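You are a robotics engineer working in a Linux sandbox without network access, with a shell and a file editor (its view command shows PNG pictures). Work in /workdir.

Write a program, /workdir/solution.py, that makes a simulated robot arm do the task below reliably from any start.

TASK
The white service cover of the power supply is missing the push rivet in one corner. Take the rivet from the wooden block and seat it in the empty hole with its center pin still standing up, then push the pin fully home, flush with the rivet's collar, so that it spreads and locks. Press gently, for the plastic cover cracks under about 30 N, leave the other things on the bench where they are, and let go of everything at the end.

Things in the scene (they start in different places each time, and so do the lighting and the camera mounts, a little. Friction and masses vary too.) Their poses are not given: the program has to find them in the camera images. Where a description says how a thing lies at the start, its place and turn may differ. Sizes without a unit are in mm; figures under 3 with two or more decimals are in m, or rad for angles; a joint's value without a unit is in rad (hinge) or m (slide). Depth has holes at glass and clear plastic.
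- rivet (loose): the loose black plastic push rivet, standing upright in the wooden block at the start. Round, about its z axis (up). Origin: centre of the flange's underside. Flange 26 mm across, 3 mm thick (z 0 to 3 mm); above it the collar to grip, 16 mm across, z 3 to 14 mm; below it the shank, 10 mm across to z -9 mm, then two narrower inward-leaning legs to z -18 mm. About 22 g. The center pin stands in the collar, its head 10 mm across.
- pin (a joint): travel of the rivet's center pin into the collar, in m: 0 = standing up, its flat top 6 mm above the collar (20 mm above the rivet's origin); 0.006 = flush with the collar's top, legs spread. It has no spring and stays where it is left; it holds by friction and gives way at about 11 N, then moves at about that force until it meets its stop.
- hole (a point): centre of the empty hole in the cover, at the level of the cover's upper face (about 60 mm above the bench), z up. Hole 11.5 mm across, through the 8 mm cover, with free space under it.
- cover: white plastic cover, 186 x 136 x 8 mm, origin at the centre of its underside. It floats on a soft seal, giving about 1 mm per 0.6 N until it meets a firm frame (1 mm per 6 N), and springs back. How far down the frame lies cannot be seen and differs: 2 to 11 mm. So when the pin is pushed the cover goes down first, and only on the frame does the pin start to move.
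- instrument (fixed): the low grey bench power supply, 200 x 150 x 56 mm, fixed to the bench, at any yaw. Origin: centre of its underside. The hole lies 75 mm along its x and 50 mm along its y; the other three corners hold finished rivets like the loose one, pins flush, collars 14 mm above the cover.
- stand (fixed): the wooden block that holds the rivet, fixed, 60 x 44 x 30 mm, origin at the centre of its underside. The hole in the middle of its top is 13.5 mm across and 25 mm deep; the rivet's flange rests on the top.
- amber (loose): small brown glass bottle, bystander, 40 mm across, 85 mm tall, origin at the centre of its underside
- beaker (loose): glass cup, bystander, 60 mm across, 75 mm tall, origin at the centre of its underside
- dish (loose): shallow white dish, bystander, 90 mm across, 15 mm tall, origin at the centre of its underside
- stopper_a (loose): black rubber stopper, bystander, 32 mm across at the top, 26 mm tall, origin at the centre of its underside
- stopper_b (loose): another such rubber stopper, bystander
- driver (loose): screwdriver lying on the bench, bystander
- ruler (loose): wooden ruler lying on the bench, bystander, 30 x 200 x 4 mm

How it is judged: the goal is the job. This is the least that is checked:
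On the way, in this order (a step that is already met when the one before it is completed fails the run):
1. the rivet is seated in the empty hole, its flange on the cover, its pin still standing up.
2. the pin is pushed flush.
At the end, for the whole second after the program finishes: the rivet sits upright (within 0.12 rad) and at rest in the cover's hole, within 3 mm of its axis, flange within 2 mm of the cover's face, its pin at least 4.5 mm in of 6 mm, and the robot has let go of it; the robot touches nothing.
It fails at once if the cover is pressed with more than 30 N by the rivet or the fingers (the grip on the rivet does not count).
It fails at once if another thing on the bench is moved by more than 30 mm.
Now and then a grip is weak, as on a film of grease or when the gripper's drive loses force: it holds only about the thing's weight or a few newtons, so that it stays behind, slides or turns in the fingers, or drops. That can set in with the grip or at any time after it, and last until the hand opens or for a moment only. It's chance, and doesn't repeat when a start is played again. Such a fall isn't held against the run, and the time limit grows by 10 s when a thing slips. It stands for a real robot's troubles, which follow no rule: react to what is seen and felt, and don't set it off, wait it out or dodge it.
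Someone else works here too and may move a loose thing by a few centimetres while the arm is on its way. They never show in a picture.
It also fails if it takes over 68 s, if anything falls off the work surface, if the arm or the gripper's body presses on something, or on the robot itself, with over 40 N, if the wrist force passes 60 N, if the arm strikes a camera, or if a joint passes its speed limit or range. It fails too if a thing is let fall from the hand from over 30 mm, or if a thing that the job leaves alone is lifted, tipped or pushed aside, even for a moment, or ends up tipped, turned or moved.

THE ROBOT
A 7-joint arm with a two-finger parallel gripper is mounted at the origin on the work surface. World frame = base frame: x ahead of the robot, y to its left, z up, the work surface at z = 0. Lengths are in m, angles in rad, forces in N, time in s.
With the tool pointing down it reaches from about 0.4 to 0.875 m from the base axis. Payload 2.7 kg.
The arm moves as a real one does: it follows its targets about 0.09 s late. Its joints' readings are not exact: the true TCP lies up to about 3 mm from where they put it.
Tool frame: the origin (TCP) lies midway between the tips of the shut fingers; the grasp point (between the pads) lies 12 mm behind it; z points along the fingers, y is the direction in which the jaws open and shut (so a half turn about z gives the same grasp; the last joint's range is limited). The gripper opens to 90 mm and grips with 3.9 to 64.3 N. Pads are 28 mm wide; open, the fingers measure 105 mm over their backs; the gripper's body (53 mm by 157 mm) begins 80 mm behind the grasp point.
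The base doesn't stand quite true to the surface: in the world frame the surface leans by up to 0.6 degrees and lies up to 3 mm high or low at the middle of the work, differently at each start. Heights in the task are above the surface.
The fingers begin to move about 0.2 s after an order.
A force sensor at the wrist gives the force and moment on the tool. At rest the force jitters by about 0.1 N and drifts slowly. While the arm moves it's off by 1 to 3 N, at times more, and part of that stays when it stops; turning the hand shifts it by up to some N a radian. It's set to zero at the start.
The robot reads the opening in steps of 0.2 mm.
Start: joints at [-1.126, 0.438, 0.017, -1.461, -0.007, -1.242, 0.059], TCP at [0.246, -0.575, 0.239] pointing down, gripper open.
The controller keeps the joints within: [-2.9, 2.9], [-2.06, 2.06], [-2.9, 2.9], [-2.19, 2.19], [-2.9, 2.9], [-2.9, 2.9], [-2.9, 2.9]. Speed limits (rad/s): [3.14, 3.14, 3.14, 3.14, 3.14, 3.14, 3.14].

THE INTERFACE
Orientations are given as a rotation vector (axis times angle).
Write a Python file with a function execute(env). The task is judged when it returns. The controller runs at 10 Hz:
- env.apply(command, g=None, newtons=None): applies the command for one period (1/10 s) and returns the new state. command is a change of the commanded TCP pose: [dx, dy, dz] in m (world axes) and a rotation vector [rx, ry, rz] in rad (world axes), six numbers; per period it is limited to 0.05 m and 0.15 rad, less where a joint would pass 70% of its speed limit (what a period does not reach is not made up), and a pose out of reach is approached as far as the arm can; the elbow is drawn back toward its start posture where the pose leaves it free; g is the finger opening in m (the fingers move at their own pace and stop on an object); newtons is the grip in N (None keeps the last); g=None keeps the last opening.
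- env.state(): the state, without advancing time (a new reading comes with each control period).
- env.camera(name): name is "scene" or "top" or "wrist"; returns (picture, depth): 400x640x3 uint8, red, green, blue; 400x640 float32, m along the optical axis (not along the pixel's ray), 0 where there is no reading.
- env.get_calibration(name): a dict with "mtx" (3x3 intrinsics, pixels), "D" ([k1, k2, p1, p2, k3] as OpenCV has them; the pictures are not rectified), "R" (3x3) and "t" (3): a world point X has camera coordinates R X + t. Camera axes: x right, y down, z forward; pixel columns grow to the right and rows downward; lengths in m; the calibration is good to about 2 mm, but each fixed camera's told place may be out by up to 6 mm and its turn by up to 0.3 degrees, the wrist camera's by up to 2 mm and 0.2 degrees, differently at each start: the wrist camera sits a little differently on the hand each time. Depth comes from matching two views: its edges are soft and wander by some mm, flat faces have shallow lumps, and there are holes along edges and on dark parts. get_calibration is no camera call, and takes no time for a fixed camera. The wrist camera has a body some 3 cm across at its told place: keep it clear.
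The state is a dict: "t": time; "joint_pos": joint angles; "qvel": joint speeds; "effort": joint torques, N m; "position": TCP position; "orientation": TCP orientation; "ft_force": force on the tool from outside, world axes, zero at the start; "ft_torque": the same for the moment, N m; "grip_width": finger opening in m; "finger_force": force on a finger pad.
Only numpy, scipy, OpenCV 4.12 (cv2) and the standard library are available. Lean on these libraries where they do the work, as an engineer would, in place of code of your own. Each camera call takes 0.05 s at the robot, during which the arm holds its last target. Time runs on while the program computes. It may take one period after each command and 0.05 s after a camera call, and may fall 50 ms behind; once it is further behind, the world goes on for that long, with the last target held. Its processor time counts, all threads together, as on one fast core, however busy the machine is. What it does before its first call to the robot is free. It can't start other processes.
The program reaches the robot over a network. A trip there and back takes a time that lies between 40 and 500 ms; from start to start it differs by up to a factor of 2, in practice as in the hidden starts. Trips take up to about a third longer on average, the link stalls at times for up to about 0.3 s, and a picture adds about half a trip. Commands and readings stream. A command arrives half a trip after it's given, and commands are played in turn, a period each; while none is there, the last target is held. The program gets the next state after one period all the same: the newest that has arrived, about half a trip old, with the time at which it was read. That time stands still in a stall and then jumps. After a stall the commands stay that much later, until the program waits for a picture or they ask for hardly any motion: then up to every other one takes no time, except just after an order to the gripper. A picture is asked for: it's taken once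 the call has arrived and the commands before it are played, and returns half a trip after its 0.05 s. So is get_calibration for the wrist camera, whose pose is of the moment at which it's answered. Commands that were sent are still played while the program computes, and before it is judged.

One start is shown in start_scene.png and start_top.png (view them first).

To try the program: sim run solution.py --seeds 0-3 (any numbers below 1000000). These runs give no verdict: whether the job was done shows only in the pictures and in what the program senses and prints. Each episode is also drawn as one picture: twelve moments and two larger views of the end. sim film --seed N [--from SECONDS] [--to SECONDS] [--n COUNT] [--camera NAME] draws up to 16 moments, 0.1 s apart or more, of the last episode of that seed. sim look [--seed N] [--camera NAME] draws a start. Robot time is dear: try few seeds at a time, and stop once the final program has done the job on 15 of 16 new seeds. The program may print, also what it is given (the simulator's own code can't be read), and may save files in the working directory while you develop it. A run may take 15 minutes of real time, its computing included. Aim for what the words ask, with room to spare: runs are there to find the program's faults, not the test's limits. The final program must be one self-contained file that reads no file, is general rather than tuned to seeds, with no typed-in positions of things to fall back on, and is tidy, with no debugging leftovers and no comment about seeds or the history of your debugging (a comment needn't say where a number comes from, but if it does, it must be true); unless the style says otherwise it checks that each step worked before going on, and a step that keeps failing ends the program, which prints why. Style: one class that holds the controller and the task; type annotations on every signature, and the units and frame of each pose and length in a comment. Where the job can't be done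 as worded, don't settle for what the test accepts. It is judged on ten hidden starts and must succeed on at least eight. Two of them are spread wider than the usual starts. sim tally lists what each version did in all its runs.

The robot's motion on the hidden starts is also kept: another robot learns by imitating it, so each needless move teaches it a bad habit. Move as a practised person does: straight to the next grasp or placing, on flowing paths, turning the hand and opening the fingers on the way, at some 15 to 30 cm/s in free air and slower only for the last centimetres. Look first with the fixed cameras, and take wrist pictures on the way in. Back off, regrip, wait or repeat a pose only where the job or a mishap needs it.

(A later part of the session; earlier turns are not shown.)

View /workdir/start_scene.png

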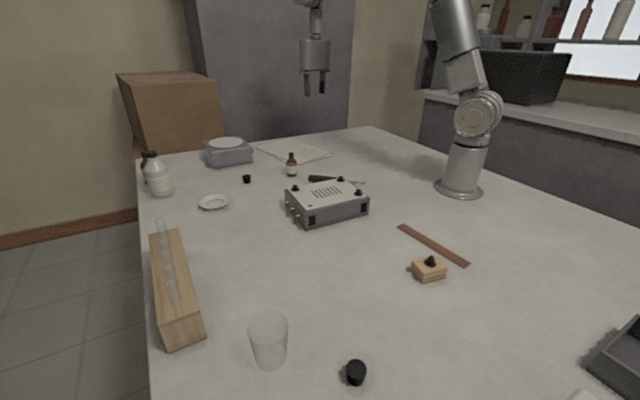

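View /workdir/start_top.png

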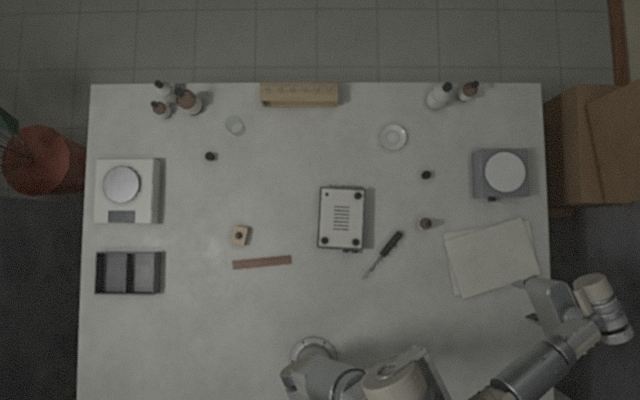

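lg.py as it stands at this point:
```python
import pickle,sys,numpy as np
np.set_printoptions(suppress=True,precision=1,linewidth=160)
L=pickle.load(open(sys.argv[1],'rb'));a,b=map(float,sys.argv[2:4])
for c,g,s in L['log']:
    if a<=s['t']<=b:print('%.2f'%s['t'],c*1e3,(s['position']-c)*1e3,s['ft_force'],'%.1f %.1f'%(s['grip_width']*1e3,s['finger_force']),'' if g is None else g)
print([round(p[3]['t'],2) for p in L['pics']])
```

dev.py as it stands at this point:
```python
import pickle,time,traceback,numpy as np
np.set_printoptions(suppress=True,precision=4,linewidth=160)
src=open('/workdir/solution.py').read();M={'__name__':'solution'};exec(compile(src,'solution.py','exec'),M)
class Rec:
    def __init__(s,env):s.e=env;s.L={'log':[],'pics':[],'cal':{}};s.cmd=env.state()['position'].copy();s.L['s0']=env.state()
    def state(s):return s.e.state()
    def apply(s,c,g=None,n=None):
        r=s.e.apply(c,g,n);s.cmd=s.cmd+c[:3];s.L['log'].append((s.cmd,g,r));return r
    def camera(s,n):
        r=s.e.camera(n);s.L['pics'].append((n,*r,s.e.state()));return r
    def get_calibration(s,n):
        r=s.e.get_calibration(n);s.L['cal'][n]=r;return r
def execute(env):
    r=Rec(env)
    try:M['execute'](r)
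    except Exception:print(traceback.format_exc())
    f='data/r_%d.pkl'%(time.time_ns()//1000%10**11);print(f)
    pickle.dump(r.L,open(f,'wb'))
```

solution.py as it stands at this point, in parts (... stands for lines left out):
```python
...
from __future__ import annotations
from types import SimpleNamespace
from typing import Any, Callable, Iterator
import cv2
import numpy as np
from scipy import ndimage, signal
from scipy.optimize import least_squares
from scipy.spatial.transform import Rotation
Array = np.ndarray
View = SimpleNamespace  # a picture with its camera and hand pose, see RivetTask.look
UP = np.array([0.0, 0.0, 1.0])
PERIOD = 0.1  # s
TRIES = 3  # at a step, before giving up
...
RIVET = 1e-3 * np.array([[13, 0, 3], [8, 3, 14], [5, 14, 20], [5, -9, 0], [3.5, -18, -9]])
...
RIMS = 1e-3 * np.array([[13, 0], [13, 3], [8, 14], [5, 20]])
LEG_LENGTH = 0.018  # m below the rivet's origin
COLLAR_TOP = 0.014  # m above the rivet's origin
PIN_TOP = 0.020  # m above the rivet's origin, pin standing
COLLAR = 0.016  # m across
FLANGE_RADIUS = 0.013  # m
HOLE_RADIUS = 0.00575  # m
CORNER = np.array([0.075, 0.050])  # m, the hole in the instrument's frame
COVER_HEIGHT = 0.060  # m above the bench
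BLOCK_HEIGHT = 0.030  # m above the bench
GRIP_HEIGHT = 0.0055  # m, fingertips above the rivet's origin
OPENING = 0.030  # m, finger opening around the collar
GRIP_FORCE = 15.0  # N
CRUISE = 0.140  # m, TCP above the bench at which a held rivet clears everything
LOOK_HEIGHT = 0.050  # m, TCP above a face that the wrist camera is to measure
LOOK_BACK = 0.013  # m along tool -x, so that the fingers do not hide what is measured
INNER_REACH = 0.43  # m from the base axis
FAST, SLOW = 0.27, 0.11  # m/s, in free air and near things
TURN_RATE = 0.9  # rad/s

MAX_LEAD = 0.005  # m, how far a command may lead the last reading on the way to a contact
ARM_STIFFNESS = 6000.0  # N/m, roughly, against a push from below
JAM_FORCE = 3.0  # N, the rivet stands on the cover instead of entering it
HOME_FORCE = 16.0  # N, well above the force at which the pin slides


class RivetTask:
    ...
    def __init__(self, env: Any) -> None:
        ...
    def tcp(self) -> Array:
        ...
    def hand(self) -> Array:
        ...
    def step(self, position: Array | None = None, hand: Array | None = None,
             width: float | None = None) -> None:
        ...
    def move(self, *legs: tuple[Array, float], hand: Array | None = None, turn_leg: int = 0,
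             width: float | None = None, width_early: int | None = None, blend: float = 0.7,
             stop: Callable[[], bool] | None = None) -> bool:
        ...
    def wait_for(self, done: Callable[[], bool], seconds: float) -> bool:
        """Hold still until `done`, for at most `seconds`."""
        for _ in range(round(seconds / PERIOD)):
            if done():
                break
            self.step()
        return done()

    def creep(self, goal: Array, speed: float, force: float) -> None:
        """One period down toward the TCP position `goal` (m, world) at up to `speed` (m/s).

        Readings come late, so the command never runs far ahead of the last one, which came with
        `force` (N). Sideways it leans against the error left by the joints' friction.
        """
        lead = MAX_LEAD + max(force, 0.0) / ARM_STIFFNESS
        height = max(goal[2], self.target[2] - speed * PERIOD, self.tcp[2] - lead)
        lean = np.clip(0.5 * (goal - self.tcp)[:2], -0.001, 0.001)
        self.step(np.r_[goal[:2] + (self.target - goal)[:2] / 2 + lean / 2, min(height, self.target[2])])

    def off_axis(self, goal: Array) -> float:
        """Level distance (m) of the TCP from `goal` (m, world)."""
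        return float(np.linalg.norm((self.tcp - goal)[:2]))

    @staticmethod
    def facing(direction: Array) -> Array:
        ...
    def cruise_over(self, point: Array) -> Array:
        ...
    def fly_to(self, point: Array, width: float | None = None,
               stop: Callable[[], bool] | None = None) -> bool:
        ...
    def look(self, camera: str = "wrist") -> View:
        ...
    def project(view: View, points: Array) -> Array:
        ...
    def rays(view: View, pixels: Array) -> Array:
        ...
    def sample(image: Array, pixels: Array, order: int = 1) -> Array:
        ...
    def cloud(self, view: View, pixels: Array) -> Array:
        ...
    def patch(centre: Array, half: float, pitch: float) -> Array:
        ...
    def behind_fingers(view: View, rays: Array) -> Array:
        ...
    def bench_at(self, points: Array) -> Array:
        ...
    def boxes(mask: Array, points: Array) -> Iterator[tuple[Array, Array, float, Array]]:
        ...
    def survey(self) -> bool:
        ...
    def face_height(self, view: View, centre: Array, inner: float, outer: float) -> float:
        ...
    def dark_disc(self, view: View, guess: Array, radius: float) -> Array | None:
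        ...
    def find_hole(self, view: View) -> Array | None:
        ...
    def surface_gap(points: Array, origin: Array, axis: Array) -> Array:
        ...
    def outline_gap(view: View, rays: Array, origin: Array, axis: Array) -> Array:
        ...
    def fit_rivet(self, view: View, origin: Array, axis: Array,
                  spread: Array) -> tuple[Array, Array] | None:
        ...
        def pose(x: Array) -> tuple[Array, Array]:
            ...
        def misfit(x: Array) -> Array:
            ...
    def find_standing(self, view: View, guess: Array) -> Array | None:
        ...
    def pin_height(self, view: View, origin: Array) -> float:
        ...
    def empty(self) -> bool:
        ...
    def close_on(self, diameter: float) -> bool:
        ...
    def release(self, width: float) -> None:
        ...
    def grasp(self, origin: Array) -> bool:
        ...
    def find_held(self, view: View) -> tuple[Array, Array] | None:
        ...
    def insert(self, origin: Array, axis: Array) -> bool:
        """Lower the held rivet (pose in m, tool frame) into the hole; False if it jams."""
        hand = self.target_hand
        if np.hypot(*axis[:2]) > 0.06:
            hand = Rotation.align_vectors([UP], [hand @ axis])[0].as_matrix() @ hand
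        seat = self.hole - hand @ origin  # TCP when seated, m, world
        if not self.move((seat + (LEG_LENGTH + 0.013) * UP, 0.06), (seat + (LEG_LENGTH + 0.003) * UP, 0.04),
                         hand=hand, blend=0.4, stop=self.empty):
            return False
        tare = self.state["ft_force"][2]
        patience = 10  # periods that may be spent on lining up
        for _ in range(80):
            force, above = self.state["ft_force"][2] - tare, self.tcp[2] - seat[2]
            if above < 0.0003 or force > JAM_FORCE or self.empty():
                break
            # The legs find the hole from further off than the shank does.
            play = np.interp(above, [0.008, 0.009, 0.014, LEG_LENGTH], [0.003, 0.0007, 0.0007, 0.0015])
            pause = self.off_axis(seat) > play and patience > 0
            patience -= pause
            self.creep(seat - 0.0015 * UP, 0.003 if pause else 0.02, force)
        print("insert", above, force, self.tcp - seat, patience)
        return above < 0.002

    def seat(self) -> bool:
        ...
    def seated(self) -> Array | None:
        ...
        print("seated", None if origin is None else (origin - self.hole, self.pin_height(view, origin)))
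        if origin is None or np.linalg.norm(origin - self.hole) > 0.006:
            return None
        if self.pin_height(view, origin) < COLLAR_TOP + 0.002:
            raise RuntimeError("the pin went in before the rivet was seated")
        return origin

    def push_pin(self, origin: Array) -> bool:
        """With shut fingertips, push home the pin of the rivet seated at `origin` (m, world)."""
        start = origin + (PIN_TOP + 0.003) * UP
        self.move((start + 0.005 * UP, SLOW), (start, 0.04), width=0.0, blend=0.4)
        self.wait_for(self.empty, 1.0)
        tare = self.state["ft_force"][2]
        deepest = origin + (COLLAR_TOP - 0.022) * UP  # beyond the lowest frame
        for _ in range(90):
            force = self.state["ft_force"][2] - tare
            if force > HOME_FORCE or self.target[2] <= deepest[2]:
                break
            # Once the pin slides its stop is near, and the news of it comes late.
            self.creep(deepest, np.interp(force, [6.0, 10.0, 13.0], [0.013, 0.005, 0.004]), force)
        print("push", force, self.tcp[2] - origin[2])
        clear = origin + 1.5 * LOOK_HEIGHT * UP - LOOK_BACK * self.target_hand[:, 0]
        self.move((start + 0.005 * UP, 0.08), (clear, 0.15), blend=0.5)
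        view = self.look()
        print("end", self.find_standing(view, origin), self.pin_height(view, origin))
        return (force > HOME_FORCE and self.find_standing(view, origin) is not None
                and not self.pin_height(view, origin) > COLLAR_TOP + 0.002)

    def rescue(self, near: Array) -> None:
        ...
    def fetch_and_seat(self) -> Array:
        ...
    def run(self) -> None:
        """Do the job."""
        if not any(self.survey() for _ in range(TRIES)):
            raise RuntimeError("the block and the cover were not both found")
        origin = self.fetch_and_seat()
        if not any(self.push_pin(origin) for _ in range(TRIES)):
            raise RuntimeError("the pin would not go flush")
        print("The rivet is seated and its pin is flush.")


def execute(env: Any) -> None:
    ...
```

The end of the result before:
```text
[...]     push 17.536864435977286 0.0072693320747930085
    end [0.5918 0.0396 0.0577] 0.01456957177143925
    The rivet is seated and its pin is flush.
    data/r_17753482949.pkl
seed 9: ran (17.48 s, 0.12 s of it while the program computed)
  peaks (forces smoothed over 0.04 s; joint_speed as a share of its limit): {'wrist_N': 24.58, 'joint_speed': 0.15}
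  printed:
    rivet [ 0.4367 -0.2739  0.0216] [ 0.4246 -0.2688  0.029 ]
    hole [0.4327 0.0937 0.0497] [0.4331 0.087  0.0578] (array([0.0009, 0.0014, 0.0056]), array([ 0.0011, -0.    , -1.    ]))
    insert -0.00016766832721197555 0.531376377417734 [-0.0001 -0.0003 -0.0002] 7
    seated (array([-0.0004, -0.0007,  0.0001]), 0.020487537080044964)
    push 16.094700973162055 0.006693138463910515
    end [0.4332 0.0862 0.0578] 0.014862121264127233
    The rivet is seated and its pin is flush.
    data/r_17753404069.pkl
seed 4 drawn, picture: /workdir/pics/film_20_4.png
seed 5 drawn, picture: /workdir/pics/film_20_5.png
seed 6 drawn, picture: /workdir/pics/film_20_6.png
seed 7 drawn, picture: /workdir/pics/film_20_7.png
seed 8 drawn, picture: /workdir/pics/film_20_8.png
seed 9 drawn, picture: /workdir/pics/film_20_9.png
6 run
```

```bash
cd /workdir; python3 lg.py data/r_17753404069.pkl 2.5 18; python3 lg.py data/r_17725192590.pkl 16 20
```

View /workdir/pics/film_20_9.png

```text
2.58 [ 423.6 -270.4   73. ] [0.8 0.8 9.2] [-0.3 -0.2 -0. ] 30.0 0.0 
2.67 [ 423.6 -270.4   71.7] [-0.  -0.2  4. ] [-0.   0.1  0.1] 30.0 0.0 
2.77 [ 423.6 -270.4   71.6] [-0.3 -1.   1.5] [-0.2  0.4 -0.1] 30.0 0.0 
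2.88 [ 423.6 -270.4   71.6] [-0.6 -1.1  0.7] [-0.   0.4 -0.2] 30.0 0.0 
2.98 [ 423.6 -270.4   71.6] [-1.  -0.4  0.5] [-0.1  0.3 -0. ] 30.0 0.0 
3.29 [ 423.6 -270.3   71.5] [-1.9  0.5 -0. ] [ 0.1  0.4 -0.4] 30.0 0.0 
3.39 [ 423.7 -270.2   70.2] [-1.7  0.5  1.3] [ 0.1  0.3 -0.4] 30.0 0.0 
3.48 [ 424.  -269.7   66.3] [-1.4 -0.4  5.2] [-0.4  0.  -0.7] 30.0 0.0 
3.58 [ 424.4 -269.2   59.9] [-0.8 -1.2 10. ] [ 0.3  0.3 -0.4] 30.0 0.0 
3.67 [ 424.6 -268.8   52.7] [ 0.3 -1.7 14.3] [-0.5  0.1  0. ] 30.0 0.0 
3.78 [ 424.6 -268.8   45.6] [ 2.9 -2.4 14.7] [-0.  -0.2 -0.6] 30.0 0.0 
3.89 [ 424.6 -268.8   39.6] [ 3.2 -2.  12.7] [-0.  -0.5  0.1] 30.0 0.0 
3.99 [ 424.6 -268.8   35.9] [ 1.6 -1.2  8.9] [ 0.4  0.6 -0.5] 30.0 0.0 
4.08 [ 424.6 -268.8   34.7] [ 0.7 -0.7  4.8] [ 0.2  0.7 -0.8] 30.0 0.0 
4.19 [ 424.6 -268.8   34.5] [ 0.3 -0.5  1.6] [-0.1  0.5 -0.5] 30.0 0.0 0.0
4.29 [ 424.6 -268.8   34.5] [ 0.2 -0.5  0.8] [-0.2  0.3 -0.2] 30.0 0.0 
4.39 [ 424.6 -268.8   34.5] [-0.1 -0.3  0.8] [-0.2  0.2 -0.1] 29.5 0.0 
4.49 [ 424.6 -268.8   34.5] [-0.5 -0.1  0.7] [-0.2  0.3 -0.1] 20.7 0.0 
4.59 [ 424.6 -268.8   34.5] [-0.8  0.1  0.6] [ 0.7 -0.1  2.3] 15.1 15.0 
4.68 [ 424.6 -268.8   34.6] [-1.   0.3  0.5] [ 1.4 -0.5  3.9] 15.1 15.0 
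4.79 [ 424.6 -268.8   35.6] [-1.1  0.4 -0.5] [ 1.3 -0.4  4.5] 15.1 15.0 
4.89 [ 424.6 -268.8   39.4] [-1.1  0.4 -4.3] [0.3 0.4 0.4] 15.1 15.0 
4.97 [ 424.6 -268.8   47.4] [ -0.8   0.2 -11.9] [ 0.1 -0.3 -0.4] 15.1 15.0 
5.09 [ 424.6 -268.8   59.6] [ -1.6   0.8 -21.2] [ 1.1  0.3 -1.4] 15.1 15.0 
5.19 [ 424.6 -268.7   74.6] [ -1.8   0.7 -26.4] [-0.8  0.1 -1.1] 15.1 15.0 
5.28 [ 424.6 -268.    90.1] [ -1.4  -0.6 -29.8] [-0.1 -0.6 -0.8] 15.1 15.0 
5.39 [ 424.6 -264.1  103.9] [ -0.6  -4.8 -24.8] [ 0.5  0.1 -0.4] 15.1 15.0 
5.48 [ 424.5 -253.9  114.1] [ -0.2 -13.8 -20.9] [-0.7 -0.6 -0.5] 15.1 15.0 
5.58 [ 424.3 -236.3  120. ] [  0.1 -27.  -14.6] [ 0.4 -0.7  0. ] 15.1 15.0 
5.67 [ 424.  -212.7  122.6] [  2.3 -41.9  -5.3] [ 0.3 -1.9  0.2] 15.1 15.0 
5.78 [ 423.8 -186.3  123.5] [  2.3 -48.3   0.2] [-0.1 -1.5 -0.6] 15.1 15.0 
5.88 [ 423.5 -159.3  124.2] [  1.4 -51.5   1.2] [ 0.5  1.  -0.6] 15.1 15.0 
5.99 [ 423.4 -132.3  124.8] [ -0.4 -46.4   1.5] [ 1.1  1.2 -0.3] 15.1 15.0 
6.08 [ 423.7 -105.3  125.4] [ -1.  -48.5   1.4] [ 0.9  0.1 -0.9] 15.1 15.0 
6.19 [424.8 -78.4 126.1] [ -1.9 -46.1   1.5] [-0.1  1.1 -1. ] 15.1 15.0 
6.28 [426.4 -51.5 126.7] [ -3.  -48.4   1.4] [-0.2 -0.  -0.3] 15.1 15.0 
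6.38 [427.8 -24.6 127.3] [ -3.2 -48.4   1.4] [-0.6  0.  -1.9] 15.1 15.0 
6.49 [428.2   2.4 127.9] [ -1.8 -46.2   1.5] [ 1.5  1.6 -0.2] 15.1 15.0 
6.59 [427.3  28.8 128.3] [  0.6 -45.8   1.7] [-0.4  0.9 -0.6] 15.1 15.0 
6.69 [425.3  52.8 127.5] [  3.  -42.9   3.1] [ 0.   0.5 -1.4] 15.1 15.0 
6.78 [423.2  70.9 123.8] [  4.1 -37.3   6.8] [-0.1  0.4 -1.3] 15.1 15.0 
6.89 [421.7  81.7 117.2] [  3.1 -25.1  12.6] [ 0.1  0.8 -0.8] 15.1 15.0 
6.98 [421.   86.2 109.5] [  2.8 -14.5  18.5] [-1.   1.1  0.7] 15.1 15.0 
7.09 [420.9  87.  103.6] [ 2.1 -3.3 17.7] [ 0.2  0.1 -0.3] 15.1 15.0 
7.17 [420.9  87.1 100.6] [ 0.9  2.3 13.1] [-0.2  0.5 -0.7] 15.1 15.0 
7.29 [420.9  87.1  99.7] [-0.2  1.9  5.3] [-0.2 -0.1 -1.2] 15.1 15.0 
7.39 [420.9  87.1  99.7] [-0.2  0.1  2. ] [-0.4 -0.2 -0.2] 15.1 15.0 
7.48 [420.9  87.1  99.7] [-0.3 -1.   0.9] [-0.5  0.  -0.6] 15.1 15.0 
7.77 [421.   87.1  99.6] [-2.1 -1.6  0. ] [-0.2  0.5 -0.4] 15.1 15.0 
7.87 [422.5  87.2  98.9] [-3.9 -1.4  0.5] [-0.5  0.3 -0.8] 15.1 15.0 
7.95 [426.3  87.6  97. ] [-6.8 -1.6  2.5] [-0.2  0.3 -0.5] 15.1 15.0 
8.06 [430.2  88.   94.1] [-7.4 -1.5  4.9] [-0.   0.2 -0.4] 15.1 15.0 
8.17 [431.8  88.1  90.5] [-4.2 -1.   6.3] [-0.6  0.2 -0.1] 15.1 15.0 
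8.26 [431.9  88.2  86.9] [-1.1 -0.5  6.9] [ 0.4 -0.1 -0.1] 15.1 15.0 
8.36 [431.9  88.2  84.8] [ 0.1 -0.4  5.3] [-0.8  0.1 -0.7] 15.1 15.0 
8.47 [431.9  88.2  84.3] [ 0.9 -0.2  3. ] [-0.4  0.2 -0.6] 15.1 15.0 
8.56 [431.9  88.2  84.3] [ 1.  -0.1  1.6] [-0.5  0.2 -0.5] 15.1 15.0 
8.67 [431.7  88.2  82.3] [ 0.8 -0.3  3. ] [-0.4  0.4 -0.6] 15.1 15.0 
8.77 [431.7  88.2  80.4] [ 0.6 -0.3  4.5] [-0.6  0.6 -0.2] 15.1 15.0 
8.86 [431.7  88.3  79.8] [ 0.9 -0.2  3.6] [ 0.1  0.2 -0.6] 15.1 15.0 
8.96 [431.6  88.2  78.4] [ 1.  -0.1  3.2] [-0.4  0.4 -1. ] 15.1 15.0 
9.07 [431.6  88.2  76.6] [ 0.9 -0.1  3.9] [-0.5  0.2 -0.6] 15.1 15.0 
9.17 [431.6  88.2  75.5] [ 1.  -0.1  3.7] [-0.3  0.6 -0.3] 15.1 15.0 
9.27 [431.6  88.2  74.1] [ 1.2 -0.1  3.5] [-0.5  0.1 -0.3] 15.1 15.0 
9.35 [431.6  88.2  73.8] [ 1.2 -0.1  2.8] [-0.4  0.4 -0.5] 15.1 15.0 
9.47 [431.5  88.2  73.5] [ 1.2 -0.1  1.8] [-0.3  0.1 -0.7] 15.1 15.0 
9.57 [431.5  88.2  73.2] [ 0.8 -0.2  1.7] [-0.2  0.  -0.3] 15.1 15.0 
9.66 [431.6  88.2  71.2] [ 0.5 -0.3  3.3] [-0.3  0.1 -0.3] 15.1 15.0 
9.76 [431.7  88.2  69.5] [ 0.3 -0.3  4.3] [-0.5  0.1  0.1] 15.1 15.0 
9.87 [431.8  88.3  68.7] [ 0.5 -0.3  3.2] [-0.2 -0.1  0.2] 15.1 15.0 
9.97 [431.8  88.3  66.9] [ 0.6 -0.2  3.5] [-0.3  0.4 -0.7] 15.1 15.0 
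10.07 [431.7  88.2  65.4] [ 0.8 -0.2  3.9] [-0.3  0.3 -0.3] 15.1 15.0 
10.17 [431.7  88.2  64.2] [ 0.3 -0.3  3.2] [-0.7  0.3 -0.2] 15.1 15.0 
10.26 [431.8  88.3  62.3] [-0.1 -0.4  3.6] [-0.3  0.3 -0.4] 15.1 15.0 
10.37 [431.9  88.3  61.8] [-0.1 -0.4  2.7] [-0.1  0.3 -0.5] 15.1 15.0 
10.46 [431.9  88.3  61.8] [-0.1 -0.5  1.3] [-0.1  0.4 -0. ] 15.1 15.0 
10.55 [431.9  88.3  61.8] [-0.1 -0.5  0.7] [0.3 0.4 0.4] 15.1 15.0 0.03
10.66 [431.9  88.3  61.8] [-0.4 -0.6  0.6] [0.7 0.4 0.3] 15.1 15.0 
10.76 [431.9  88.3  61.8] [-0.8 -0.6  0.5] [0.5 0.4 0.6] 15.1 15.0 
10.86 [431.9  88.3  61.8] [-1.2 -0.7  0.3] [-0.4  0.2 -0. ] 22.5 0.0 
10.96 [431.9  88.3  62. ] [-1.5 -0.8 -0.1] [-0.3  0.3 -0.1] 29.1 0.0 
11.07 [431.9  88.3  64.5] [-1.8 -0.9 -2.7] [-0.5  0.4 -0.4] 29.9 0.0 
11.17 [431.9  88.3  71. ] [-1.5 -0.9 -9. ] [-0.7  0.2 -0. ] 30.0 0.0 
11.27 [431.9  88.3  79.4] [ -1.6  -0.9 -15.5] [-0.2  0.3 -0.8] 30.0 0.0 
11.37 [431.9  88.3  85. ] [ -1.6  -1.  -14.6] [-0.3 -0.6 -0.7] 30.0 0.0 
11.44 [431.9  88.3  86.8] [-0.8 -0.7 -9.3] [-0.2  0.1  0.5] 30.0 0.0 
11.57 [431.9  88.3  86.8] [ 0.5 -0.4 -1.1] [-0.6 -0.4  0.2] 30.0 0.0 
11.66 [431.9  88.3  86.8] [ 0.4 -0.3  0.8] [-0.6 -0.1 -0.4] 30.0 0.0 
11.96 [432.   88.2  86.7] [-0.2 -0.3  1. ] [-0.4  0.  -0.5] 30.0 0.0 0.0
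12.06 [432.3  87.4  85.6] [-0.5  0.5  2.2] [-0.8 -0.2 -0.8] 30.0 0.0 
12.12 [432.6  86.6  83.1] [-0.5  1.2  4.9] [-0.5  0.4 -0.7] 30.0 0.0 
12.26 [432.7  86.4  81.2] [-0.4  0.4  6.8] [-0.6 -0.2 -0.1] 18.9 0.0 
12.36 [432.7  86.4  80.9] [0.8 0.2 5.8] [-0.4  0.4  0.1] 7.2 0.0 
12.46 [432.7  86.4  80.9] [1.6 0.  3.9] [-0.5  0.3  0. ] 1.0 0.0 
12.54 [432.3  86.4  79.8] [ 2.1 -0.   3.8] [-0.3 -0.1 -0.2] 0.4 0.0 
12.66 [432.1  86.4  78.6] [ 2.3 -0.   4.2] [-0.3  0.  -0. ] 0.4 0.0 
12.76 [432.   86.4  77.8] [2.9 0.3 4.3] [-0.  -0.2 -0.2] 0.4 0.0 
12.83 [431.8  86.3  77.1] [2.4 0.3 3.8] [-0.4 -0.1 -0.4] 0.4 0.0 
12.94 [431.9  86.3  75.9] [ 1.1 -0.   3.4] [-0.5 -0.3  0. ] 0.4 0.0 
13.05 [432.2  86.4  74.6] [ 0.2 -0.3  3.6] [-0.4  0.   0.1] 0.4 0.0 
13.16 [432.5  86.4  73.3] [-0.1 -0.4  3.7] [-0.6 -0.   0.8] 0.4 0.4 
13.26 [432.7  86.5  72. ] [-0.2 -0.4  3.7] [-0.7 -0.4  1.3] 0.4 0.8 
13.36 [432.8  86.5  70.7] [-0.3 -0.4  3.7] [-1.6 -0.1  2.1] 0.4 1.2 
13.46 [432.8  86.5  69.4] [-0.2 -0.4  3.6] [-2.1  0.3  2.7] 0.4 1.6 
13.54 [432.8  86.5  68.1] [-0.2 -0.4  3.8] [-2.2  0.4  3.6] 0.4 1.9 
13.62 [432.8  86.5  66.8] [-0.2 -0.4  4. ] [-2.5  0.5  4. ] 0.4 2.2 
13.75 [432.8  86.5  65.5] [-0.1 -0.4  4.3] [-4.5  0.3 10.8] 0.4 5.7 
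13.85 [432.7  86.5  65. ] [-0.1 -0.4  3.6] [-4.4  0.3 11. ] 0.4 5.7 
13.95 [432.7  86.5  64.6] [-0.1 -0.4  2.8] [-4.4  0.3 11.1] 0.4 5.7 
14.06 [432.7  86.5  64.1] [-0.1 -0.4  2.5] [-4.3  0.3 10.9] 0.4 5.6 
14.16 [432.8  86.5  63.6] [-0.2 -0.4  2.5] [-4.3  0.4 10.9] 0.4 5.6 
14.26 [432.8  86.5  63.2] [-0.2 -0.4  2.5] [-4.5  0.4 10.7] 0.4 5.6 
14.35 [432.8  86.5  62.7] [-0.2 -0.4  2.6] [-4.1  0.5 10.6] 0.4 5.6 
14.46 [432.8  86.5  62.2] [-0.2 -0.4  2.5] [-4.3  0.3 11.2] 0.4 5.9 
14.54 [432.8  86.5  61.8] [-0.2 -0.4  2.8] [-5.   0.5 16.1] 0.4 8.3 
14.64 [432.8  86.5  61.9] [-0.2 -0.4  2.6] [-5.9  0.6 20.2] 0.4 10.2 
14.76 [432.8  86.5  63.1] [-0.2 -0.4  1.2] [-6.7  0.7 23.8] 0.4 12.1 
14.85 [432.8  86.5  67.1] [-0.2 -0.4 -2.8] [-6.2  0.8 23.1] 0.4 11.7 
14.95 [432.7  86.4  73.9] [-0.1 -0.3 -9.5] [-5.5  1.  21.7] 0.4 11.0 
15.06 [432.1  86.3  82.8] [  0.2  -0.3 -18. ] [1.3 1.6 4. ] 0.4 2.3 
15.15 [430.1  85.8  94. ] [  0.6  -0.1 -25.7] [2.6 0.7 1.5] 0.4 0.8 
15.26 [426.9  85.1 107.4] [  0.6   0.2 -29.9] [-0.5 -0.  -1.7] 0.4 0.0 
15.36 [423.4  84.4 120.3] [  3.8   1.  -29.9] [ 0.5  0.2 -1.5] 0.4 0.0 
15.46 [421.   83.8 129. ] [  4.6   1.2 -23.8] [-0.8 -0.4 -1.2] 0.4 0.0 
15.56 [420.1  83.6 132.4] [  2.5   0.8 -13.9] [-0.9  0.6  0.3] 0.4 0.0 
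15.66 [420.   83.6 132.9] [ 0.8  0.2 -4.4] [-0.6  0.6  0.9] 0.4 0.0 
15.76 [420.   83.6 132.9] [ 0.2 -0.   0.1] [-0.6  0.1  0.6] 0.4 0.0 
15.86 [420.   83.6 132.9] [-0.1 -0.2  0.8] [-0.2  0.4 -0.2] 0.4 0.0 
[0.23, 3.18, 7.66, 11.86, 16.07]
16.02 [578.4 -62.1  69.7] [-0.  -0.4  4.2] [-1.4 -0.2  2.1] 0.4 1.0 
16.13 [578.3 -62.1  68.6] [ 0.1 -0.4  4.2] [-1.6 -0.1  2.8] 0.4 1.4 
16.23 [578.3 -62.1  67.4] [ 0.1 -0.4  4.2] [-1.8  0.2  3.2] 0.4 1.7 
16.34 [578.3 -62.1  66.2] [ 0.1 -0.4  4.1] [-2.   0.   4.2] 0.4 2.1 
16.44 [578.3 -62.1  64.9] [ 0.1 -0.3  4.3] [-2.   0.1  4.6] 0.4 2.4 
16.54 [578.3 -62.1  63.6] [ 0.1 -0.4  4.4] [-2.1  0.2  5.4] 0.4 2.8 
16.64 [578.3 -62.1  62.3] [ 0.2 -0.3  5.1] [-3.9  1.1 11.5] 0.4 5.6 
16.74 [578.3 -62.1  61.8] [ 0.2 -0.3  4.6] [-4.2  1.2 11.7] 0.4 5.7 
16.83 [578.3 -62.1  61.4] [ 0.2 -0.3  3.9] [-4.5  0.7 11.9] 0.4 5.7 
16.93 [578.3 -62.1  60.9] [ 0.1 -0.3  3.3] [-4.2  0.9 11.7] 0.4 5.6 
17.04 [578.3 -62.1  60.5] [ 0.1 -0.3  3.2] [-4.3  0.9 11.6] 0.4 5.6 
17.14 [578.3 -62.1  60. ] [ 0.1 -0.3  3.2] [-4.3  0.7 11.7] 0.4 5.6 
17.23 [578.3 -62.1  59.5] [ 0.1 -0.3  3.3] [-4.2  1.  11.5] 0.4 5.6 
17.33 [578.3 -62.1  59.1] [ 0.1 -0.3  3.2] [-4.3  1.2 11.6] 0.4 5.6 
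17.43 [578.3 -62.1  58.6] [ 0.1 -0.3  3.3] [-4.6  1.3 12.9] 0.4 6.4 
17.53 [578.3 -62.1  58.2] [ 0.1 -0.3  3.6] [-5.5  1.5 15. ] 0.4 7.5 
17.64 [578.3 -62.1  57.8] [ 0.1 -0.3  3.9] [-6.5  1.8 17.6] 0.4 8.8 
17.74 [578.3 -62.1  57.9] [ 0.1 -0.3  3.8] [-7.2  2.  19.4] 0.4 9.8 
17.84 [578.3 -62.1  59.2] [ 0.2 -0.2  2.4] [-8.   2.2 21.4] 0.4 10.7 
17.93 [578.3 -62.1  63.2] [ 0.2 -0.3 -1.6] [-8.3  2.1 21.8] 0.4 11.0 
18.04 [578.3 -62.1  69.9] [ 0.2 -0.3 -8.3] [-8.4  2.5 22.1] 0.4 11.0 
18.14 [577.9 -62.1  78.4] [  0.1  -0.2 -16. ] [ 0.5 -0.1  4.7] 0.4 2.5 
18.23 [576.4 -62.   88.9] [ -0.   -0.2 -22.5] [ 1.7 -0.3  1.7] 0.4 1.2 
18.34 [573.4 -61.6 101.8] [ -0.2  -0.2 -25.3] [-0.9  0.2 -0.1] 0.4 0.0 
18.44 [569.8 -61.2 115.3] [  2.9  -0.6 -24.9] [ 0.8 -1.1 -0.3] 0.4 0.0 
18.54 [567.  -60.9 125.4] [  4.   -0.7 -19.4] [ 1.  -0.9 -1. ] 0.4 0.0 
18.63 [565.7 -60.8 130.2] [  3.2  -0.7 -11.2] [-0.6 -0.6 -0.2] 0.4 0.0 
18.74 [565.4 -60.7 131.2] [ 1.7 -0.2 -2.2] [ 0.2 -0.8  0.4] 0.4 0.0 
18.84 [565.4 -60.7 131.2] [0.9 0.4 0.9] [-0.  -0.5  0.2] 0.4 0.0 
18.94 [565.4 -60.7 131.2] [ 0.3 -0.   1.2] [ 0.2 -0.6  0. ] 0.4 0.0 
[0.39, 5.31, 10.06, 14.44, 19.1]
```

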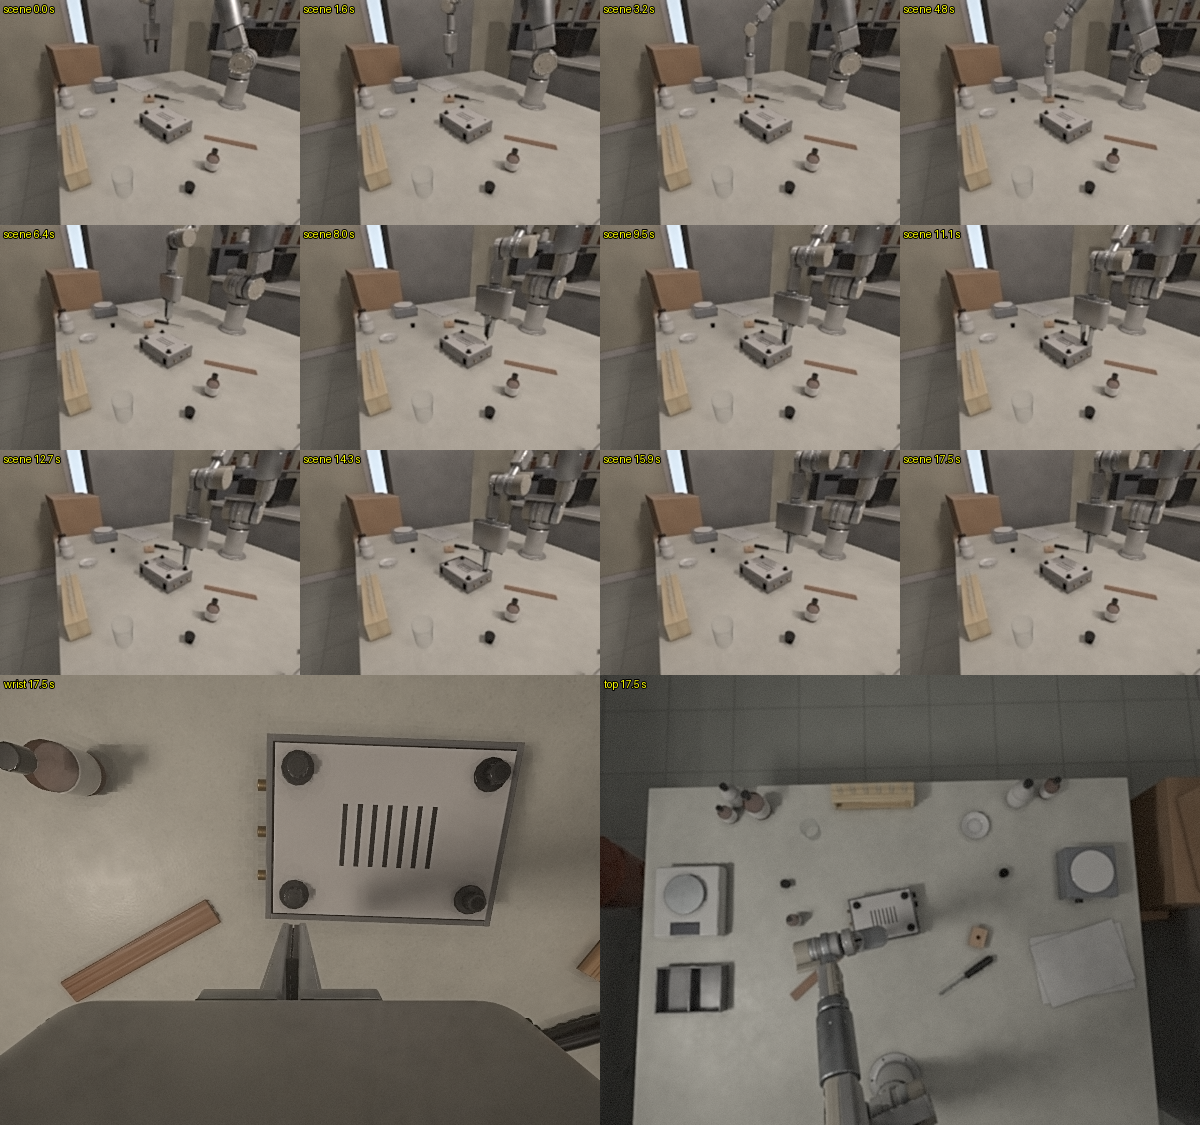

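```bash
cd /workdir; cat > ed.py <<'E'
s=open('solution.py').read()
def rep(a,b):
    global s
    assert s.count(a)==1,a
    s=s.replace(a,b)
def between(a,b,new):
    global s
    i=s.index(a);j=s.index(b,i);s=s[:i]+new+s[j:]
def save():open('solution.py','w').write(s)
E
cat > edit2.py <<'E'
from ed import *
between("MAX_LEAD =","\n\nclass","""JAM_FORCE = 2.5  # N, the rivet stands on something instead of entering its hole
STILL_FORCE = 8.5  # N, below which the pin does not slide
HOME_FORCE = 14.5  # N, above the force at which the pin slides
LAST_FORCE = 19.0  # N, at which a push ends however far the pin has gone
""")
between("    def creep(","    def off_axis",'''    def creep(self, goal: Array, speed: float, lead: float) -> None:
        """One period down toward the TCP position `goal` (m, world) at up to `speed` (m/s).

        Readings come late, so the command runs at most `lead` (m) ahead of the last one.
        Sideways it leans against the error left by the joints' friction.
        """
        height = max(goal[2], self.target[2] - speed * PERIOD, self.tcp[2] - lead)
        lean = np.clip(0.5 * (goal - self.tcp)[:2], -0.001, 0.001)
        self.step(np.r_[(goal[:2] + lean + self.target[:2]) / 2, min(height, self.target[2])])

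    def ease_off(self) -> None:
        """Take the load off a contact below the hand at once."""
        self.step(np.r_[self.target[:2], self.tcp[2] + 0.0005])

''')
rep("""            play = np.interp(above, [0.008, 0.009, 0.014, LEG_LENGTH], [0.003, 0.0007, 0.0007, 0.0015])
            pause = self.off_axis(seat) > play and patience > 0
            patience -= pause
            self.creep(seat - 0.0015 * UP, 0.003 if pause else 0.02, force)
        print("insert", above, force, self.tcp - seat, patience)
""","""            play = np.interp(above, [0.008, 0.009, 0.013, LEG_LENGTH], [0.003, 0.0009, 0.0009, 0.002])
            pause = self.off_axis(seat) > play and patience > 0
            patience -= pause
            self.creep(seat - 0.0012 * UP, 0.004 if pause else 0.02, 0.0036)
        if force > JAM_FORCE:
            self.ease_off()
        print("insert", above, force, self.tcp - seat, patience)
""")
between("    def push_pin","        clear = origin",'''    def push_pin(self, origin: Array, travel: float) -> bool:
        """With shut fingertips, push home the pin of the rivet seated at `origin` (m, world).

        The pin is known to have at least `travel` (m) to go.
        """
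        start = origin + (PIN_TOP + 0.003) * UP
        self.move((start + 0.005 * UP, SLOW), (start, 0.04), width=0.0, blend=0.4)
        self.wait_for(self.empty, 1.0)
        tare = self.state["ft_force"][2]
        deepest = origin + (COLLAR_TOP - 0.020) * UP  # beyond the lowest frame
        home = False
        stop = start[2] - travel  # the highest that the TCP can be with the pin at its stop
        for _ in range(140):
            force = self.state["ft_force"][2] - tare
            if force < STILL_FORCE:
                stop = self.tcp[2] - travel
            home = force > HOME_FORCE and self.tcp[2] < stop + 0.001
            if home or force > LAST_FORCE or self.target[2] <= deepest[2]:
                break
            # The cover may go down briskly, but the pin's stop is met at a crawl.
            self.creep(deepest, np.clip((self.target[2] - stop + 0.001) / PERIOD, 0.002, 0.014), 0.006)
        self.ease_off()
        print("push", force, self.tcp[2] - origin[2], stop - self.tcp[2])
''')
rep("return (force > HOME_FORCE and self","return (force > HOME_FORCE and self")
rep("        home = False\n","")
rep("self.push_pin(origin) for _ in range(TRIES)","self.push_pin(origin, travel) for travel in (0.006, 0.0, 0.0)")
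save()
E
python3 edit2.py
cat > dev.py <<'E'
import pickle,time,traceback,json,numpy as np
np.set_printoptions(suppress=True,precision=4,linewidth=160)
src=open('/workdir/solution.py').read();M={'__name__':'solution'};exec(compile(src,'solution.py','exec'),M)
cfg=json.load(open('/workdir/cfg.json'));rng=np.random.default_rng(time.time_ns())
class Rec:
    def __init__(s,env):
        s.e=env;s.L={'log':[],'pics':[],'cal':{}};s.cmd=env.state()['position'].copy();s.L['s0']=env.state();s.n=0
        s.drop=rng.integers(*cfg['drop']) if 'drop' in cfg else None
        if s.drop:print('inject drop at',s.drop)
    def state(s):return s.e.state()
    def apply(s,c,g=None,n=None):
        if s.n or s.e.state()['finger_force']>10:s.n+=1
        if s.drop and s.n==s.drop:g=.018
        if s.drop and s.n==s.drop+3:g=0.
        r=s.e.apply(c,g,n);s.cmd=s.cmd+c[:3];s.L['log'].append((s.cmd,g,r));return r
    def camera(s,n):
        r=s.e.camera(n);s.L['pics'].append((n,*r,s.e.state()));return r
    def get_calibration(s,n):
        r=s.e.get_calibration(n);s.L['cal'][n]=r;return r
if 'off' in cfg:
    T=M['RivetTask'];old=T.find_hole;k=list(cfg['off'])
    def fh(self,v):
        h=old(self,v)
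        if k and h is not None:
            a=rng.uniform(0,6.28);d=k.pop(0);print('inject offset',d,a);h=h+d*1e-3*np.array([np.cos(a),np.sin(a),0])
        return h
    T.find_hole=fh
def execute(env):
    r=Rec(env)
    try:M['execute'](r)
    except Exception:print(traceback.format_exc())
    f='data/r_%d.pkl'%(time.time_ns()//1000%10**11);print(f,'weak' if any(.012<s['grip_width']<.0165 and 0<s['finger_force']<4 for c,g,s in r.L['log']) else '')
    pickle.dump(r.L,open(f,'wb'))
E
echo '{"off":[6,2.0]}' > cfg.json; sim run dev.py --seeds 10-12; echo '{"drop":[5,24]}' > cfg.json; sim run dev.py --seeds 13-18
```

```text
seed 10: ran (27.23 s, 0.19 s of it while the program computed)
  peaks (forces smoothed over 0.04 s; joint_speed as a share of its limit): {'wrist_N': 17.56, 'joint_speed': 0.16}
  printed:
    rivet [ 0.4021 -0.3029  0.0256] [ 0.3979 -0.2991  0.0297]
    inject offset 6 5.948693480715308
    hole [ 0.5    -0.1388  0.0564] [ 0.5042 -0.1409  0.0596] (array([-0.0005, -0.0005,  0.0066]), array([ 0.0036, -0.    , -1.    ]))
    insert 0.01407536952680044 3.963504075724753 [ 0.0003 -0.0003  0.0133] 10
    inject offset 2.0 1.653135812082537
    hole [ 0.5042 -0.1409  0.0596] [ 0.4986 -0.1372  0.0598] (array([-0.0004, -0.0007,  0.0065]), array([ 0.0045,  0.    , -1.    ]))
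    insert 0.005013229317912066 3.4953137564584704 [ 0.0003 -0.0008  0.0042] 6
    hole [ 0.4986 -0.1372  0.0598] [ 0.4985 -0.1394  0.0596] (array([ 0.0003, -0.0006,  0.0065]), array([-0.0467,  0.    , -0.9989]))
    insert 6.04441477315143e-05 0.500585818795952 [0.0003 0.0002 0.0001] 7
    seated (array([ 0.0003, -0.0004,  0.0001]), 0.020131511761535513)
    push 15.258110315359918 0.010710254013238281 0.001037800142238185
    end [ 0.4981 -0.1394  0.0596] 0.014919082512926528
    The rivet is seated and its pin is flush.
    data/r_17899727136.pkl 
seed 11: ran (31.77 s, 0.27 s of it while the program computed)
  peaks (forces smoothed over 0.04 s; joint_speed as a share of its limit): {'wrist_N': 16.68, 'joint_speed': 0.17}
  printed:
    rivet [0.5509 0.3808 0.0307] [0.5558 0.3812 0.0241]
    inject offset 6 2.605715726429592
    hole [ 0.5581 -0.0189  0.0625] [ 0.5552 -0.0158  0.0558] (array([0.0015, 0.0012, 0.006 ]), array([-0.0234, -0.    , -0.9997]))
    insert 0.012695583061009978 2.9539396467699848 [ 0.0003 -0.0004  0.0125] 10
    inject offset 2.0 2.3283249500256997
    hole [ 0.5552 -0.0158  0.0558] [ 0.5586 -0.0171  0.0558] (array([0.0015, 0.0011, 0.0062]), array([-0.0252,  0.    , -0.9997]))
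    insert 0.004102283122035047 2.6226016432320134 [ 0.0003 -0.0003  0.0041] 8
    hole [ 0.5586 -0.0171  0.0558] [ 0.5594 -0.0185  0.0557] (array([0.0022, 0.0012, 0.0062]), array([-0.0662,  0.    , -0.9978]))
    insert -0.00021295889689512681 0.10057050987985477 [ 0.0002 -0.0003 -0.0002] 10
    seated (array([ 0.0005, -0.0004,  0.0005]), 0.020125951751373057)
    push 15.295692219908268 0.005602627669121056 -0.00014186514279285883
    end [ 0.5595 -0.0187  0.0558] 0.014471956666385614
    The rivet is seated and its pin is flush.
    data/r_17907624800.pkl 
seed 12: ran (23.71 s, 0.23 s of it while the program computed)
  peaks (forces smoothed over 0.04 s; joint_speed as a share of its limit): {'wrist_N': 17.36, 'joint_speed': 0.12}
  printed:
    rivet [ 0.5855 -0.193   0.0404] [ 0.5869 -0.1961  0.0318]
    inject offset 6 3.38684521820221
    hole [0.6235 0.0732 0.0697] [0.6127 0.0723 0.0608] (array([-0.0003,  0.0001,  0.0066]), array([-0.0101, -0.    , -0.9999]))
    insert 0.015037622546431137 4.579244571452799 [ 0.0008 -0.0001  0.0146] 10
    inject offset 2.0 2.406788713234134
    hole [0.6127 0.0723 0.0608] [0.6172 0.0751 0.061 ] (array([-0.0004,  0.0001,  0.0065]), array([-0.0016,  0.    , -1.    ]))
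    insert 9.325653472928852e-05 0.15044756901414447 [ 0.0001 -0.0003  0.0001] 9
    seated (array([ 0.0003, -0.0007, -0.0003]), 0.02020326726986186)
    push 15.2113930601242 0.010563232699948404 0.0008239137300476429
    end [0.6173 0.0739 0.0607] 0.014820614927171578
    The rivet is seated and its pin is flush.
    data/r_17894812190.pkl 
seed 10 drawn, picture: /workdir/pics/film_23_10.png
seed 11 drawn, picture: /workdir/pics/film_23_11.png
seed 12 drawn, picture: /workdir/pics/film_23_12.png
3 run
seed 13: ran (14.3 s, 0.07 s of it while the program computed)
  peaks (forces smoothed over 0.04 s; joint_speed as a share of its limit): {'wrist_N': 6.02, 'joint_speed': 0.2}
  printed:
    inject drop at 14
    rivet [0.3708 0.3675 0.037 ] [0.3662 0.3609 0.0323]
    The rivet slipped out of the fingers.
    Stopped: fell.
    data/r_17936417908.pkl weak
seed 14: ran (15.8 s, 0.07 s of it while the program computed)
  peaks (forces smoothed over 0.04 s; joint_speed as a share of its limit): {'wrist_N': 6.93, 'joint_speed': 0.19}
  printed:
    inject drop at 18
    rivet [0.4197 0.4047 0.0257] [0.4195 0.3921 0.0267]
    The rivet slipped out of the fingers.
    seated None
    Stopped: fell.
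    data/r_17942417851.pkl 
seed 15: ran (13.72 s, 0.07 s of it while the program computed)
  peaks (forces smoothed over 0.04 s; joint_speed as a share of its limit): {'wrist_N': 6.46, 'joint_speed': 0.17}
  printed:
    inject drop at 9
    rivet [0.6084 0.3703 0.0253] [0.6063 0.3639 0.0304]
    The rivet slipped out of the fingers.
    Stopped: fell.
    data/r_17939753723.pkl 
seed 16: ran (13.58 s, 0.07 s of it while the program computed)
  peaks (forces smoothed over 0.04 s; joint_speed as a share of its limit): {'wrist_N': 6.46, 'joint_speed': 0.17}
  printed:
    inject drop at 8
    rivet [0.5456 0.3201 0.0283] [0.5441 0.3217 0.0311]
    The rivet slipped out of the fingers.
    Stopped: fell.
    data/r_17940604402.pkl 
seed 17: ran (15.46 s, 0.07 s of it while the program computed)
  peaks (forces smoothed over 0.04 s; joint_speed as a share of its limit): {'wrist_N': 7.58, 'joint_speed': 0.2}
  printed:
    inject drop at 18
    rivet [0.3473 0.2688 0.034 ] [0.3507 0.2629 0.0345]
    The rivet slipped out of the fingers.
    seated None
    Stopped: fell.
    data/r_17970553734.pkl 
seed 18: ran (11.37 s)
  peaks (forces smoothed over 0.04 s; joint_speed as a share of its limit): {'wrist_N': 5.26, 'joint_speed': 0.14}
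  printed:
    inject drop at 10
    rivet [ 0.4652 -0.283   0.0283] [ 0.4593 -0.2834  0.0317]
    The rivet slipped out of the fingers.
    Stopped: fell.
    data/r_17966295689.pkl 
seed 13 drawn, picture: /workdir/pics/film_29_13.png
seed 14 drawn, picture: /workdir/pics/film_29_14.png
seed 15 drawn, picture: /workdir/pics/film_29_15.png
seed 16 drawn, picture: /workdir/pics/film_29_16.png
seed 17 drawn, picture: /workdir/pics/film_29_17.png
seed 18 drawn, picture: /workdir/pics/film_29_18.png
6 run
```

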